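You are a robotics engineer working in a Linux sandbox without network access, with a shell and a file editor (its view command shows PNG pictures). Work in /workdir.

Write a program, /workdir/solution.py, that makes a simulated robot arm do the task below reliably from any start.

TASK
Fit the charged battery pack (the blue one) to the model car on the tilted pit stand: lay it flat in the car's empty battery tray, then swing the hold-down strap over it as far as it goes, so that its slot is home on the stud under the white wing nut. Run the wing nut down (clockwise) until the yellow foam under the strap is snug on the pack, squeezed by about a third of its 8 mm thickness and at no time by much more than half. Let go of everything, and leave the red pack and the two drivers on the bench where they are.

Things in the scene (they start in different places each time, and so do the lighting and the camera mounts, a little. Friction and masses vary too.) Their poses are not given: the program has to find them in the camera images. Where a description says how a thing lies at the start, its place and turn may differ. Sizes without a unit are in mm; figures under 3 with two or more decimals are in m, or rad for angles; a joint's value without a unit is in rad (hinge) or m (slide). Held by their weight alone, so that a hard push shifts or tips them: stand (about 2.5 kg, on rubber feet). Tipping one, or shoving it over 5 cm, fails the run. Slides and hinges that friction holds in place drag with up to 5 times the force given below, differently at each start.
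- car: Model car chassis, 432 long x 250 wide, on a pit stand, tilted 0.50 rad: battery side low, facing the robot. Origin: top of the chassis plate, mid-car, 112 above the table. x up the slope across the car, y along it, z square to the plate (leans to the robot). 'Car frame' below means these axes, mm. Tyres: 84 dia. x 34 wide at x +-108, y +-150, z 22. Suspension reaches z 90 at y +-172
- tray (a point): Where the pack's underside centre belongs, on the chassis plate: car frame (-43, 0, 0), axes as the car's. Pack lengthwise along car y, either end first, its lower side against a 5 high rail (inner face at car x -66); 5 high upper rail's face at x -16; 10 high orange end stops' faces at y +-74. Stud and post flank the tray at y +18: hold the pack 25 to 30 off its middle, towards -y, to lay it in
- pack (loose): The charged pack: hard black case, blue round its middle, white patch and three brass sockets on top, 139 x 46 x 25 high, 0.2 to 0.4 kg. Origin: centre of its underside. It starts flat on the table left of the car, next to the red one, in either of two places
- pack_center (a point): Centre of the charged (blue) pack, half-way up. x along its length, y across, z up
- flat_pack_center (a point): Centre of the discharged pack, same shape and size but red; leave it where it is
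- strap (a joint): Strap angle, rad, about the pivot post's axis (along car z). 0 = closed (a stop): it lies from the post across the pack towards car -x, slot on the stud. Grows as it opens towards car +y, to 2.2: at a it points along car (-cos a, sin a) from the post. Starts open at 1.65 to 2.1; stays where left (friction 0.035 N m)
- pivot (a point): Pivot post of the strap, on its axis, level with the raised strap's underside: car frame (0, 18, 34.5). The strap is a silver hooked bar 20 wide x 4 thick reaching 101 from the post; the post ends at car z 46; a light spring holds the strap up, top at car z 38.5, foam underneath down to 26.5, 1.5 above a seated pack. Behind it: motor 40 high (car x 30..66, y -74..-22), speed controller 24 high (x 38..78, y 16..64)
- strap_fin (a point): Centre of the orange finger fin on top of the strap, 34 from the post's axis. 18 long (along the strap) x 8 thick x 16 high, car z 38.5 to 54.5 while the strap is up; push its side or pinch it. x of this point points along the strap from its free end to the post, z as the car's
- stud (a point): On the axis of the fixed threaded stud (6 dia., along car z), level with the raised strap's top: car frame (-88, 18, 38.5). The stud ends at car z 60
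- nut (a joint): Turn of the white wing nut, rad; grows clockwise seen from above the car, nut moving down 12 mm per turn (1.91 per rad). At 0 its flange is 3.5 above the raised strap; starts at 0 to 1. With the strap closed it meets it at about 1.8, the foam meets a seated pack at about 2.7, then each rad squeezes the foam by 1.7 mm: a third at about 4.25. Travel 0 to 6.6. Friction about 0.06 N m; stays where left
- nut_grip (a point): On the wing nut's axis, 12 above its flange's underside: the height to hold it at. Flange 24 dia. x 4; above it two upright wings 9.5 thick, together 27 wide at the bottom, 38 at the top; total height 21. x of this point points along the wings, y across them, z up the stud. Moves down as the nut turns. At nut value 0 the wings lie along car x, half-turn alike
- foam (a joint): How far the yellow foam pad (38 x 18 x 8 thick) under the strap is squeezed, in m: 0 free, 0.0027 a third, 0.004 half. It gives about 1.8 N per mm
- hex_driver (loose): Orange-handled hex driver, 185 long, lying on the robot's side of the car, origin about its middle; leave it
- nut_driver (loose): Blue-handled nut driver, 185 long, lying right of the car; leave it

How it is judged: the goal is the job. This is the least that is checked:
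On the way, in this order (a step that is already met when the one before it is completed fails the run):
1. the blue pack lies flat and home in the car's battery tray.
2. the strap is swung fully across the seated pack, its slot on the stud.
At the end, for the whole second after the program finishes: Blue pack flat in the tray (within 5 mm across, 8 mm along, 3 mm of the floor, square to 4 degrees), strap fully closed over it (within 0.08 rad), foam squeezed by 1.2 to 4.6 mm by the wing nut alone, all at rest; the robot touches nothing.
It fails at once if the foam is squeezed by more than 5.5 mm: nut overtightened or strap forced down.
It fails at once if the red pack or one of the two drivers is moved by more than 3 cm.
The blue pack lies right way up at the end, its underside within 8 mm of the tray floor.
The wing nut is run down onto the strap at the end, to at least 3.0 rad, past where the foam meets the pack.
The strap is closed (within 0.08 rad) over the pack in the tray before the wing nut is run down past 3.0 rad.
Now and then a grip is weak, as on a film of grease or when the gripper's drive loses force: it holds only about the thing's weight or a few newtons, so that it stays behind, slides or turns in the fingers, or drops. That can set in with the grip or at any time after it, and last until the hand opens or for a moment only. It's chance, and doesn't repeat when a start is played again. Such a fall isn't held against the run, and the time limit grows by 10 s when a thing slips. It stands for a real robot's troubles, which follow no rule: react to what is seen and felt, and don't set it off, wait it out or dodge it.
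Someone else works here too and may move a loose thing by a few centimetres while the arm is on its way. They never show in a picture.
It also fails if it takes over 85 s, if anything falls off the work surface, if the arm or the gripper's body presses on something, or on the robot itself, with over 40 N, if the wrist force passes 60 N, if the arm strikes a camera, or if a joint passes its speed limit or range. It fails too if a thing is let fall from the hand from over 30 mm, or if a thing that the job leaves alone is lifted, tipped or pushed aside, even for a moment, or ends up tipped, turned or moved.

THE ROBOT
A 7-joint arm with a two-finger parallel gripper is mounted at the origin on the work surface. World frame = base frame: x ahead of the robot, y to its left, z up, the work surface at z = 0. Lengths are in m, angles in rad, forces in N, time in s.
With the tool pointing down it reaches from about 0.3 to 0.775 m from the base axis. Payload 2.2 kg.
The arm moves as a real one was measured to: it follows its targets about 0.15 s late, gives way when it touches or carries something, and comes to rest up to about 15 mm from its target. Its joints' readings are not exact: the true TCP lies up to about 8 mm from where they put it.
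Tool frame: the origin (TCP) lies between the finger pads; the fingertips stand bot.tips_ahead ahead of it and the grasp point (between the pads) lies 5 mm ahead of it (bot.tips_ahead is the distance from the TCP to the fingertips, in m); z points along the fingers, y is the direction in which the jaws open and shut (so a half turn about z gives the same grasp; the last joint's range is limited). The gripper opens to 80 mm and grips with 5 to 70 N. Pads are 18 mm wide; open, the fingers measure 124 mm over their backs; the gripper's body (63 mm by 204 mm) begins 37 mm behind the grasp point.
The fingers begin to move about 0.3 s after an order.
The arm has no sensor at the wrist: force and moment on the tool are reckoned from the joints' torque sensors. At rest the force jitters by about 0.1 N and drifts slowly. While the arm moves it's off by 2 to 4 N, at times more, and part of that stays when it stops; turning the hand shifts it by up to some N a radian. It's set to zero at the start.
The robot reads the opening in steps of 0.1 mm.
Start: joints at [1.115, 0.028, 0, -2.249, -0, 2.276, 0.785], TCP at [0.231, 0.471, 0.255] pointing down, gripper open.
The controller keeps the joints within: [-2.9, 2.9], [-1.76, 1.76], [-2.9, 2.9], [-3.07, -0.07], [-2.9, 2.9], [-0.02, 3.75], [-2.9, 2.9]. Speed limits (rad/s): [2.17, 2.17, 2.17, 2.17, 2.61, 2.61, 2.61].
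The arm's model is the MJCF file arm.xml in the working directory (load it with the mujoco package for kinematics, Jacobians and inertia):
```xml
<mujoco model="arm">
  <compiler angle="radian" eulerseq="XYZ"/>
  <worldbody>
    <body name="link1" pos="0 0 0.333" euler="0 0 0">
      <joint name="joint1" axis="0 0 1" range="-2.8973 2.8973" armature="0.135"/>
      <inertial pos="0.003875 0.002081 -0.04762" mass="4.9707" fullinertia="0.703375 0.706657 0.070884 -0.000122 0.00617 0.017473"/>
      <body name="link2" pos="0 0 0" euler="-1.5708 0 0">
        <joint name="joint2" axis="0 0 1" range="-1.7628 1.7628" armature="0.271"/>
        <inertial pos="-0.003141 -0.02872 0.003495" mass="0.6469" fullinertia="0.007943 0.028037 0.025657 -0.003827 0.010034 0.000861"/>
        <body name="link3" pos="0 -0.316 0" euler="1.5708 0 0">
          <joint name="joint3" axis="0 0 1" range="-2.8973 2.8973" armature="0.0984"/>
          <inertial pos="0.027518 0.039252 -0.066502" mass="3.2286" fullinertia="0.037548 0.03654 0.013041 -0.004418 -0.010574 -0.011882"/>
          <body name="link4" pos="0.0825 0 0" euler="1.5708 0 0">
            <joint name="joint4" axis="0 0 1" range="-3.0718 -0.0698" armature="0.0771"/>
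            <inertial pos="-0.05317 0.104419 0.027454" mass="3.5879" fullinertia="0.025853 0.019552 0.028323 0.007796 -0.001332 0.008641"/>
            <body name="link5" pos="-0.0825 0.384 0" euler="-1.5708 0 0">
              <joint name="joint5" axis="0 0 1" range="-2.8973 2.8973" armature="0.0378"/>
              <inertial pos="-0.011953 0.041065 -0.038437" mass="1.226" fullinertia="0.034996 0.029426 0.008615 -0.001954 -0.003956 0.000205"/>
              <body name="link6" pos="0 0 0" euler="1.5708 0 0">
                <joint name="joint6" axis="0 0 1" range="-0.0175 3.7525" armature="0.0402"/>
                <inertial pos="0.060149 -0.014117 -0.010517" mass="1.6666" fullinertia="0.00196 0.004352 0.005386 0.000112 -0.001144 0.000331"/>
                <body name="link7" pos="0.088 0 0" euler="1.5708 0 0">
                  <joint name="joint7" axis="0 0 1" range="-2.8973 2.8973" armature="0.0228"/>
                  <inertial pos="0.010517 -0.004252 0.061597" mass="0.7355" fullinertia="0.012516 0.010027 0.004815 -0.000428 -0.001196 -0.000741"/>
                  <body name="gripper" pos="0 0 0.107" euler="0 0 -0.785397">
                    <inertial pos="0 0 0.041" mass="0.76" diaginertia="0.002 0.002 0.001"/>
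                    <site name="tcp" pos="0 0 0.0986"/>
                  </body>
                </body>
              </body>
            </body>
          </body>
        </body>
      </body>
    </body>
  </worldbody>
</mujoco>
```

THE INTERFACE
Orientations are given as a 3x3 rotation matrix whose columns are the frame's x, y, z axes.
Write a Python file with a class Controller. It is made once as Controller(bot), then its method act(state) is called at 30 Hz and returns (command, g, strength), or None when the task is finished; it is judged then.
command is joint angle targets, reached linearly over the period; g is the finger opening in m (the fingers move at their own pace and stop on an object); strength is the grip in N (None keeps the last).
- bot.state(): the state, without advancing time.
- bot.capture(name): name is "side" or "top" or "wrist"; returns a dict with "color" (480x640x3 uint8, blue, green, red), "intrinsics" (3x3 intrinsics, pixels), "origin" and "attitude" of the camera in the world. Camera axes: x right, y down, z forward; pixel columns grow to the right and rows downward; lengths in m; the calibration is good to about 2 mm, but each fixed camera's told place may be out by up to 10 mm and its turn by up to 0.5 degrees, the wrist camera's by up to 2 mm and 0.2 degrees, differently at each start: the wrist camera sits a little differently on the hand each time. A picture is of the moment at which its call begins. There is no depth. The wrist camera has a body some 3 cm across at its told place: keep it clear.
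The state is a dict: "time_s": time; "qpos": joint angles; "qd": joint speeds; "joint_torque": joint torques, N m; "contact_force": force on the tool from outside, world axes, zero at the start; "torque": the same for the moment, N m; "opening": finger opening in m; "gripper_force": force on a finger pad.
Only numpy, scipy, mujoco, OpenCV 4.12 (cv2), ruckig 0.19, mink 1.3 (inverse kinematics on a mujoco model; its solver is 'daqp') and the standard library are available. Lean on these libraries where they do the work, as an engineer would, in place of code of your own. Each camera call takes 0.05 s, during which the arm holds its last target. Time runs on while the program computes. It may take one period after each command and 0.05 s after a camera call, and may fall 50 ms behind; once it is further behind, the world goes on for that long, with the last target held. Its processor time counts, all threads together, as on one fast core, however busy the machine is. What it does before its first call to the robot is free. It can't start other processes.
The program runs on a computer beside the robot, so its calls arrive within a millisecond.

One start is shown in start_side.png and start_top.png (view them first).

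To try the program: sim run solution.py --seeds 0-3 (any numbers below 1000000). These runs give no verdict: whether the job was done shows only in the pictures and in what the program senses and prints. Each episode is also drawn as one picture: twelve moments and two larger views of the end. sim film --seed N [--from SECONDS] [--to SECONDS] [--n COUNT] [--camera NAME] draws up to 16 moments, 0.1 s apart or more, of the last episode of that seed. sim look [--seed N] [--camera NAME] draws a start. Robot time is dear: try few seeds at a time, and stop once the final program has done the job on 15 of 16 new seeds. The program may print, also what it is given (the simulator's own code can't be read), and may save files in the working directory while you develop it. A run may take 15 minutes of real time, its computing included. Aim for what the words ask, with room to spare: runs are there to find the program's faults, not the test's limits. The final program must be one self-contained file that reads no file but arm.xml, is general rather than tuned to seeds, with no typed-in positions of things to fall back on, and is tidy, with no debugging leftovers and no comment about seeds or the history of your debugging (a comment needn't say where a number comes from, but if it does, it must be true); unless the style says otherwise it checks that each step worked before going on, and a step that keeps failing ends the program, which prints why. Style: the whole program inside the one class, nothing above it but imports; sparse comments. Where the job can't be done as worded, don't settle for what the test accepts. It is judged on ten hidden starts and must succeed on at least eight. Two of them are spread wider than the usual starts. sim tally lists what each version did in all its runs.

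View /workdir/start_side.png

View /workdir/start_top.png

```bash
cd /workdir; ls -la; sim --help; sim run --help; sim film --help; sim look --help; nproc; python -V
```

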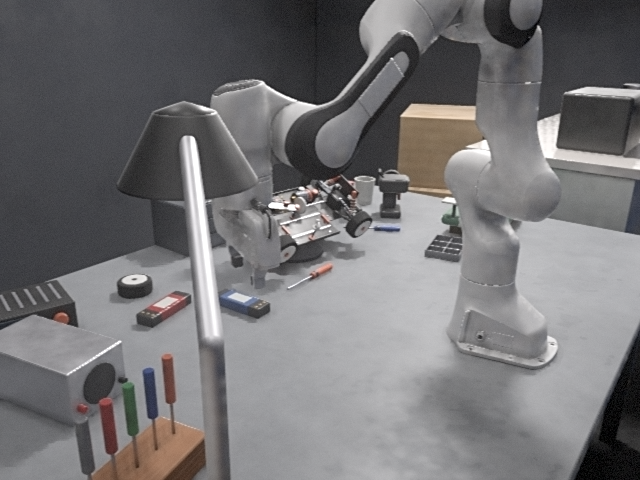

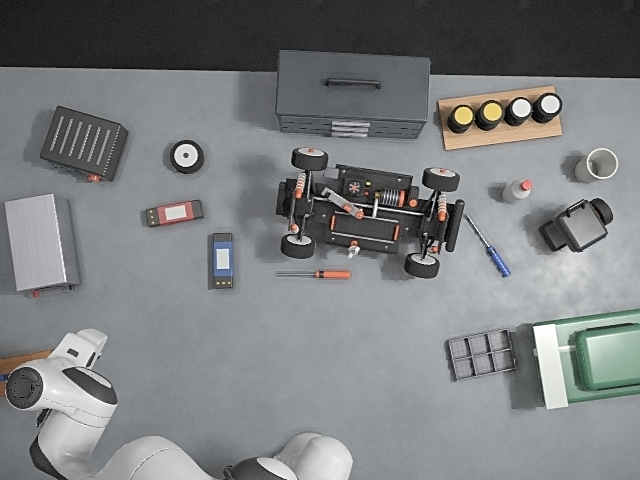

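```text
total 836
drwxr-xr-x  3 agent agent   4096 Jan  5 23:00 .
drwxr-xr-x 23 root  root    4096 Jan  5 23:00 ..
-rw-r--r--  1 agent agent   2543 Jan  1  1970 arm.xml
drwxr-xr-x  2 agent agent   4096 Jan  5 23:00 pics
-rw-r--r--  1 agent agent 417163 Jan  1  1970 start_side.png
-rw-r--r--  1 agent agent 420394 Jan  1  1970 start_top.png
usage: sim [-h] {run,look,film,tally} ...

positional arguments:
  {run,look,film,tally}

options:
  -h, --help            show this help message and exit
usage: sim run [-h] [--seeds SEEDS] [--film] program

positional arguments:
  program

options:
  -h, --help     show this help message and exit
  --seeds SEEDS
  --film
usage: sim film [-h] [--seed SEED] [--from START] [--to STOP] [--n N]
                [--camera CAMERA]

options:
  -h, --help       show this help message and exit
  --seed SEED
  --from START
  --to STOP
  --n N
  --camera CAMERA
usage: sim look [-h] [--seed SEED] [--camera CAMERA]

options:
  -h, --help       show this help message and exit
  --seed SEED
  --camera CAMERA
4
Python 3.13.15
```

```bash
cd /workdir; for s in 0 1 2 3 4 5; do sim look --seed $s --camera top; done; sim look --seed 0 --camera wrist; sim look --seed 0;  ls pics; sim tally
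```

```text
picture: /workdir/pics/look_1.png
picture: /workdir/pics/look_2.png
picture: /workdir/pics/look_3.png
picture: /workdir/pics/look_4.png
picture: /workdir/pics/look_5.png
picture: /workdir/pics/look_6.png
picture: /workdir/pics/look_7.png
picture: /workdir/pics/look_8.png
look_1.png
look_2.png
look_3.png
look_4.png
look_5.png
look_6.png
look_7.png
look_8.png
no runs yet
```

```bash
cd /workdir; python -c "
import cv2,numpy as np
I=[cv2.imread(f'pics/look_{i}.png') for i in range(1,9)]
print([i.shape for i in I])
cv2.imwrite('m.png',np.vstack([np.hstack(I[0:2]),np.hstack(I[2:4]),np.hstack(I[4:6])]))"
```

View /workdir/m.png

View /workdir/pics/look_7.png

```text
[(480, 640, 3), (480, 640, 3), (480, 640, 3), (480, 640, 3), (480, 640, 3), (480, 640, 3), (480, 640, 3), (480, 640, 3)]
```

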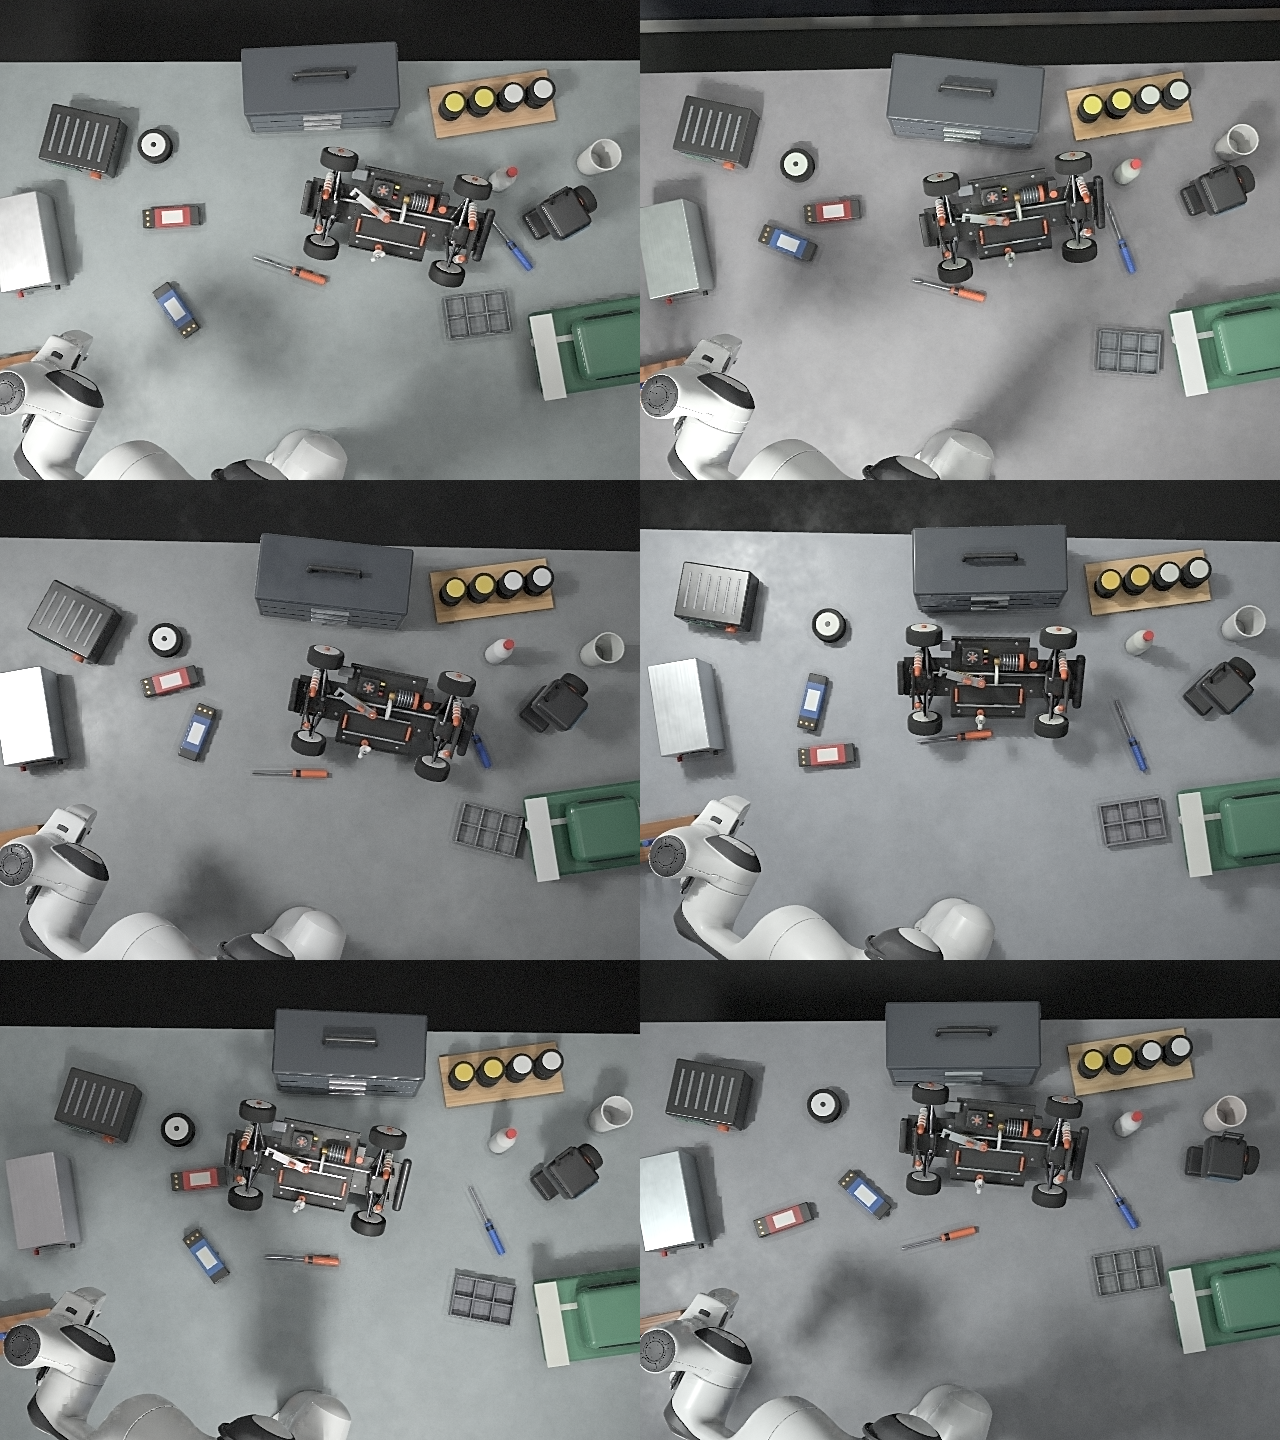

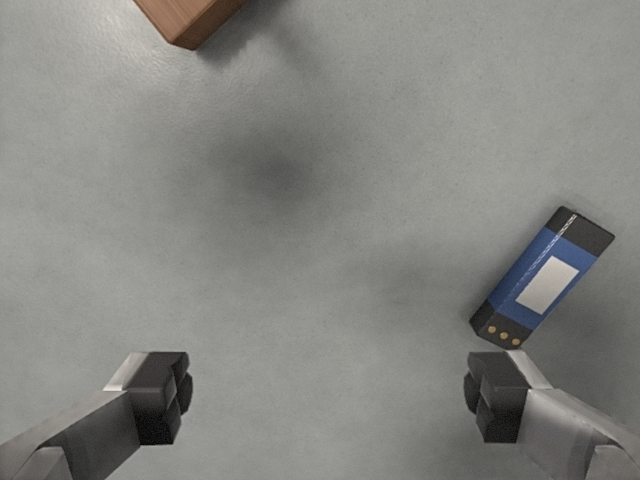

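```bash
cd /workdir; mkdir -p d; cat > probe.py <<'E'
import numpy as np, mujoco, pickle
class Controller:
    def __init__(s,bot):
        np.set_printoptions(precision=4,suppress=True)
        m=mujoco.MjModel.from_xml_path('arm.xml'); d=mujoco.MjData(m)
        st=bot.state(); print(st, bot.tips_ahead, [a for a in dir(bot) if a[0]!='_'])
        d.qpos[:]=st['qpos']; mujoco.mj_kinematics(m,d)
        p=d.site_xpos[0]; R=d.site_xmat[0].reshape(3,3); print(p,R)
        for n in ['top','side','wrist']:
            c=bot.capture(n); print(n,c['intrinsics'],c['origin'],c['attitude'],sep='\n')
            pickle.dump(c,open(f'd/p_{n}.pkl','wb'))
        print(R.T@(c['origin']-p)); print(R.T@c['attitude'])
    def act(s,st): return None
E
sim run probe.py --seeds 0; ls d
```

```text
seed 0: ran (1.45 s)
  peaks (forces smoothed over 0.04 s; joint_speed as a share of its limit): {'wrist_N': 0.05, 'joint_speed': 0.0}
  printed:
    {'time_s': 0.0, 'qpos': array([ 1.1149,  0.0325,  0.0001, -2.248 , -0.    ,  2.2763,  0.7854]), 'qd': array([-0.0029, -0.0021, -0.0025,  0.0001,  0.0014,  0.0051,  0.0005]), 'joint_torque': array([ -0.0304, -30.3024,   0.0513,  21.5695,   0.474 ,   2.4631,
            -0.0325]), 'contact_force': array([0., 0., 0.]), 'torque': array([-0.002 , -0.0013, -0.003 ]), 'gripper_force': 0.0, 'opening': 0.080528} 0.0136 ['IKError', 'capture', 'state', 'tips_ahead']
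    [0.231  0.4713 0.2526] [[ 0.4402  0.8979 -0.0018]
     [ 0.8979 -0.4402 -0.0037]
     [-0.0042 -0.     -1.    ]]
    top
    [[653.827    0.     320.6162]
     [  0.     653.827  254.4847]
     [  0.       0.       1.    ]]
    [ 0.3772 -0.0362  1.61  ]
    [[-0.0102 -0.9971  0.0757]
     [-0.9999  0.0101 -0.0016]
     [ 0.0009 -0.0757 -0.9971]]
    side
    [[565.7621   0.     318.9384]
     [  0.     565.7621 236.5107]
     [  0.       0.       1.    ]]
    [-0.3714  1.0814  0.5741]
    [[-0.7885 -0.2079  0.5789]
     [-0.6148  0.2393 -0.7515]
     [ 0.0177 -0.9484 -0.3165]]
    wrist
    [[382.1746   0.     325.0216]
     [  0.     382.1746 235.1213]
     [  0.       0.       1.    ]]
    [0.2654 0.5391 0.3302]
    [[ 0.8973 -0.4138 -0.1536]
     [-0.4414 -0.8413 -0.3122]
     [-0.0001  0.3479 -0.9375]]
    [ 0.0757  0.001  -0.078 ]
    [[-0.0014 -0.939  -0.344 ]
     [ 1.     -0.0012 -0.0005]
     [ 0.0001 -0.344   0.939 ]]
1 run
p_side.pkl
p_top.pkl
p_wrist.pkl
```

```bash
cd /workdir; cat > probe.py <<'E'
import numpy as np, mujoco, pickle, mink, cv2
from scipy.spatial.transform import Rotation as Rot
class Controller:
    def __init__(s,bot):
        np.set_printoptions(precision=4,suppress=True,linewidth=150)
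        s.m=mujoco.MjModel.from_xml_path('arm.xml'); s.d=mujoco.MjData(s.m)
        s.cfg=mink.Configuration(s.m); s.task=mink.FrameTask('tcp','site',1.,0.3,lm_damping=0.); s.post=mink.PostureTask(s.m,cost=np.array([0,0,1e-2,0,0,0,0])+1e-4)
        s.bot=bot; s.st=bot.state(); s.q=s.st['qpos'].copy(); s.post.set_target(s.q); s.p,s.R=s.fk(s.q); s.g=.08; s.log=[]; s.gen=s.run(); s.caps=[]
    def fk(s,q):
        s.d.qpos[:]=q; mujoco.mj_kinematics(s.m,s.d); return s.d.site_xpos[0].copy(),s.d.site_xmat[0].reshape(3,3).copy()
    def ik(s):
        s.cfg.update(s.q); s.task.set_target(mink.SE3.from_rotation_and_translation(mink.SO3.from_matrix(s.R),s.p))
        for _ in range(3): s.cfg.integrate_inplace(mink.solve_ik(s.cfg,[s.task,s.post],1.,'daqp',1e-6),1.)
        s.q=s.cfg.q.copy()
    def move(s,p,R,T):
        p0,R0=s.p,s.R; w=Rot.from_matrix(R@R0.T).as_rotvec(); n=int(T*30)
        for i in range(1,n+1):
            u=i/n; u=u**3*(10-15*u+6*u*u); s.p=p0+u*(p-p0); s.R=Rot.from_rotvec(u*w).as_matrix()@R0; yield
        for i in range(20): yield
        c=s.bot.capture('wrist'); P,Q=s.fk(s.st['qpos']); c['p']=P;c['R']=Q;c['g']=s.st['opening']; s.caps.append(c)
        print('err',(P-p)*1e3,Rot.from_matrix(Q@R.T).as_rotvec(),'cam',Q.T@(c['origin']-P),'F',s.st['contact_force'],s.q)
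    def run(s):
        c=s.bot.capture('top')
        def hit(u,v,z):
            r=c['attitude']@np.linalg.solve(c['intrinsics'],[u,v,1]); return c['origin']+r*(z-c['origin'][2])/r[2]
        a,b=hit(358,226,.1),hit(422,240,.1); y=(a-b)/np.linalg.norm(a-b); print(a,b)
        C=Rot.from_euler('ZY',[np.arctan2(y[1],y[0])-np.pi/2,-.5]).as_matrix(); o=(a+b)/2-C@[-.043,0,.01]; s.car=o,C
        D=lambda a: Rot.from_euler('ZX',[a,np.pi]).as_matrix()
        k=hit(177,310,.025)
        yield from s.move(k+[0,0,.13],D(.5),1.5)
        yield from s.move(k+[0,0,.05],D(.5),1)
        yield from s.move(k+[0,0,.27],D(.5),1.2)
        for xyz,a,T,g in [((-43,0,200),0,2,.08),((-43,0,120),0,1,.08),((-43,0,160),1.57,1.8,.08),((-43,-30,110),1.57,1,.08),((-43,30,100),1.57,1,.046),((-88,18,85),1.57,1,.03),((-88,18,85),0.6,1.3,.0),((-43,18,120),-.9,1.8,.08)]:
            s.g=g
            yield from s.move(o+C@np.array(xyz)/1e3,C@D(a),T)
    def act(s,st):
        s.st=st
        try: next(s.gen)
        except StopIteration:
            pickle.dump((s.caps,s.log,s.car),open('d/probe.pkl','wb')); return None
        s.ik(); s.log.append((st,s.q.copy(),s.p,s.R)); return s.q,s.g,20
E
sim run probe.py --seeds 0; python -c "
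import pickle,cv2,numpy as np
C,_,_=pickle.load(open('d/probe.pkl','rb'));I=[c['color'] for c in C]
cv2.imwrite('m.png',np.vstack([np.hstack(I[0:2]),np.hstack(I[3:5]),np.hstack(I[5:7])]))
cv2.imwrite('m2.png',np.vstack([np.hstack(I[7:9]),np.hstack(I[9:11])]))"
```

View /workdir/m.png

View /workdir/m2.png

```text
seed 0: ran (23.83 s)
  peaks (forces smoothed over 0.04 s; joint_speed as a share of its limit): {'wrist_N': 1.76, 'joint_speed': 0.87}
  printed:
    [ 0.5573 -0.1263  0.1   ] [ 0.5232 -0.2743  0.1   ]
    err [-0.1762 -0.6099 -1.8179] [-0.0147  0.0155  0.0221] cam [ 0.0757  0.001  -0.078 ] F [ 2.9725  0.0778 -1.6092] [ 0.7008  0.1028  0.0001 -2.467  -0.      2.5698  0.9863]
    err [-1.4895 -2.341  -2.4553] [-0.0127  0.0092  0.0224] cam [ 0.0757  0.001  -0.078 ] F [ 0.8144 -0.9527 -0.3657] [ 0.7008  0.3117  0.     -2.4585 -0.0001  2.7702  0.9863]
    err [ 1.0993  1.03   -2.8406] [ 0.0138 -0.0135  0.0219] cam [ 0.0757  0.001  -0.078 ] F [ 1.2249 -1.8555 -0.1765] [ 0.7008 -0.1577  0.0001 -2.3526  0.      2.1949  0.9863]
    err [-2.5013  2.3042 -3.7514] [ 0.0099  0.0177 -0.0016] cam [ 0.0757  0.001  -0.078 ] F [ 4.1191 -4.0042  2.1232] [-0.3461 -0.2208 -0.0001 -2.6953  0.3254  2.9623  0.3601]
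    err [-1.9798  0.1832 -4.5232] [ 0.0138  0.0165 -0.0011] cam [ 0.0757  0.001  -0.078 ] F [ 3.0371 -6.443   2.5863] [-0.2546  0.0765  0.     -2.5519  0.7815  3.1228 -0.0203]
    err [ 6.1994 -0.8419 -5.0376] [ 0.0005 -0.011  -0.0259] cam [ 0.0757  0.001  -0.078 ] F [-1.0652  1.0857 -1.7929] [-0.3081 -0.0737 -0.0001 -2.6426  0.4842  3.0579 -1.3388]
    err [-1.4551  2.772  -3.7262] [ 0.0116  0.0107 -0.0064] cam [ 0.0757  0.001  -0.078 ] F [-2.8152  1.6717 -0.6021] [-0.3031  0.1234  0.0001 -2.4928  0.9399  3.0964 -1.7909]
    err [ 1.0535  1.3344 -2.5405] [0.0179 0.009  0.0163] cam [ 0.0757  0.001  -0.078 ] F [-1.3963 -0.0992 -1.8962] [-0.1732  0.146   0.0002 -2.5185  0.8607  3.1757 -1.5978]
    err [-0.9919  4.3589 -2.3927] [ 0.0262 -0.0001  0.0035] cam [ 0.0757  0.001  -0.078 ] F [-2.3365 -1.3906 -2.3277] [-0.1476  0.2126 -0.0001 -2.4244  1.7239  3.18   -2.4391]
    err [-1.3344  3.4215 -2.1236] [0.007  0.0018 0.035 ] cam [ 0.0757  0.001  -0.078 ] F [ 2.4254 -0.642   0.6738] [-0.1476  0.2126 -0.0001 -2.4244  1.724   3.18   -1.4691]
    err [ 5.0289 -2.3067 -5.7188] [-0.024  -0.0027  0.0087] cam [ 0.0757  0.001  -0.078 ] F [ 1.791  -7.6342  1.3557] [-0.2248  0.0711 -0.     -2.5717  0.6976  3.1432  0.9897]
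seed 0 drawn, picture: /workdir/pics/film_2_0.png
1 run
```

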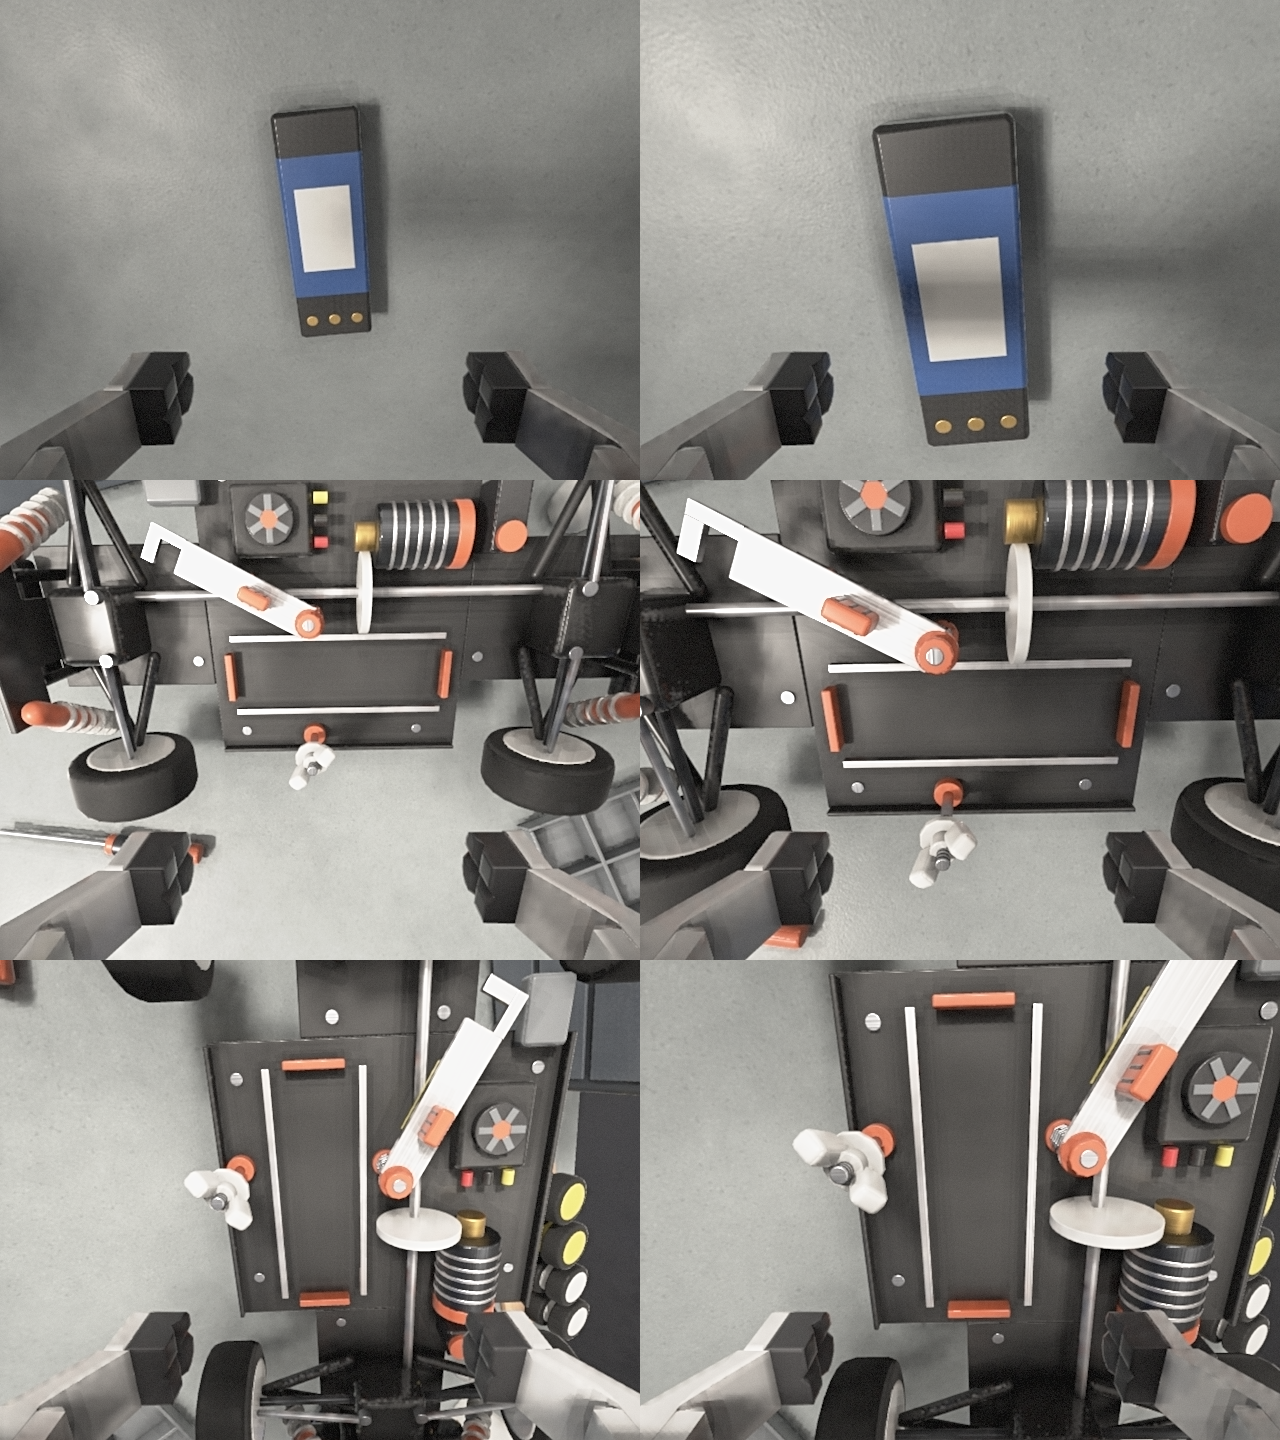

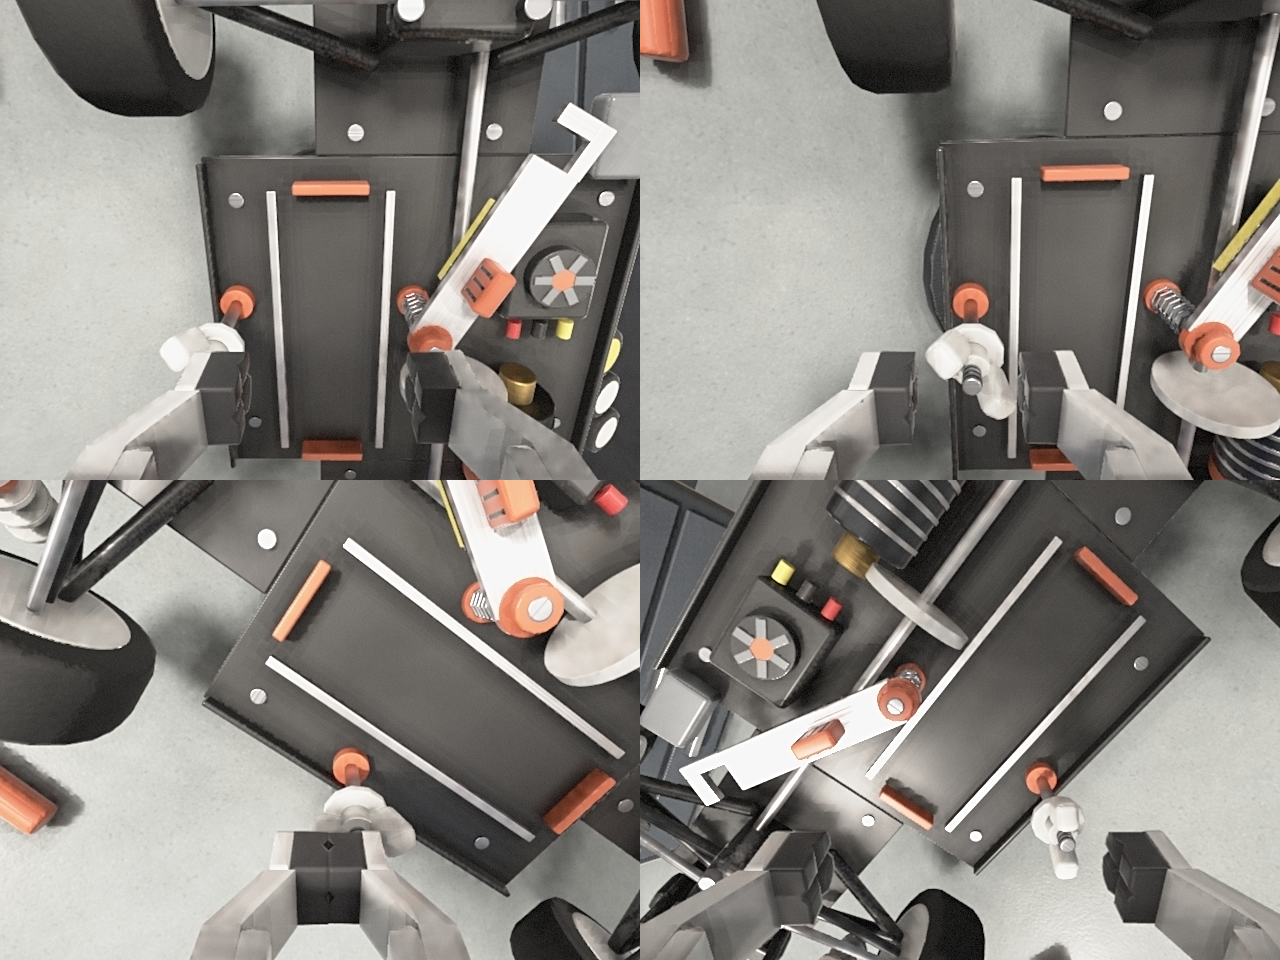

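```bash
cd /workdir; python -c "import matplotlib; print(matplotlib.__version__)"; cat > plot.py <<'E'
import numpy as np,cv2
def plot(t,rows,fn='m.png',W=1500,H=170):
    out=[];cols=[(0,0,220),(0,150,0),(220,0,0),(0,0,0),(200,0,200),(0,160,200),(160,160,0)]
    for name,Y in rows:
        Y=np.array(Y,float).reshape(len(t),-1);im=np.full((H,W,3),255,np.uint8);lo,hi=np.nanmin(Y),np.nanmax(Y)+1e-9
        X=(t-t[0])/(t[-1]-t[0])*(W-1);f=lambda y:(H-5-(y-lo)/(hi-lo)*(H-10))
        for s in range(int(t[0])+1,int(t[-1])+1):
            x=int((s-t[0])/(t[-1]-t[0])*(W-1));cv2.line(im,(x,0),(x,H),(225,)*3);cv2.putText(im,str(s),(x,H-3),0,.35,(90,)*3)
        if lo<0<hi: cv2.line(im,(0,int(f(0))),(W,int(f(0))),(170,)*3)
        for k in range(Y.shape[1]): cv2.polylines(im,[np.c_[X,f(Y[:,k])].astype(np.int32)],False,cols[k],1,cv2.LINE_AA)
        cv2.putText(im,f'{name} [{lo:.4g},{hi:.4g}]',(5,14),0,.5,(0,0,0));im[-1]=0;out.append(im)
    cv2.imwrite(fn,np.vstack(out))
E
python -c "
import pickle,numpy as np
from plot import plot
np.set_printoptions(precision=4,suppress=True)
C,L,_=pickle.load(open('d/probe.pkl','rb'))
t=np.array([l[0]['time_s'] for l in L]);q=np.array([l[0]['qpos'] for l in L]);c=np.array([l[1] for l in L]);v=np.gradient(q,t,axis=0);a=np.gradient(v,t,axis=0)
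rows=[]
for j in range(7):
    e=np.interp(t,t+1/30,c[:,j])-q[:,j];m=abs(v[:,j])>.02
    if m.sum()>10:
        x=np.linalg.lstsq(np.c_[v[:,j],np.sign(v[:,j]),a[:,j],t*0+1][m],e[m],rcond=None)[0];print(j,x)
    rows.append((f'j{j+1}',np.c_[e-x[0]*v[:,j],np.clip(v[:,j],-.1,.1)*.05]))
rows.append(('F',[l[0]['contact_force'] for l in L]));rows.append(('T',[l[0]['torque'] for l in L]))
plot(t,rows,H=150)
"
```

View /workdir/m.png

```text
0 [ 0.1475  0.0102  0.0107 -0.0009]
1 [ 0.1512  0.0201  0.0218 -0.0134]
2 [-0.3731  0.0141  0.0197  0.0157]
3 [ 0.196   0.009   0.0204 -0.0059]
4 [0.1591 0.0249 0.0103 0.0047]
5 [ 0.1568  0.0289  0.0153 -0.0027]
6 [0.1896 0.0212 0.011  0.0096]
Traceback (most recent call last):
  File "<string>", line 1, in <module>
    import matplotlib; print(matplotlib.__version__)
    ^^^^^^^^^^^^^^^^^
ModuleNotFoundError: No module named 'matplotlib'
```

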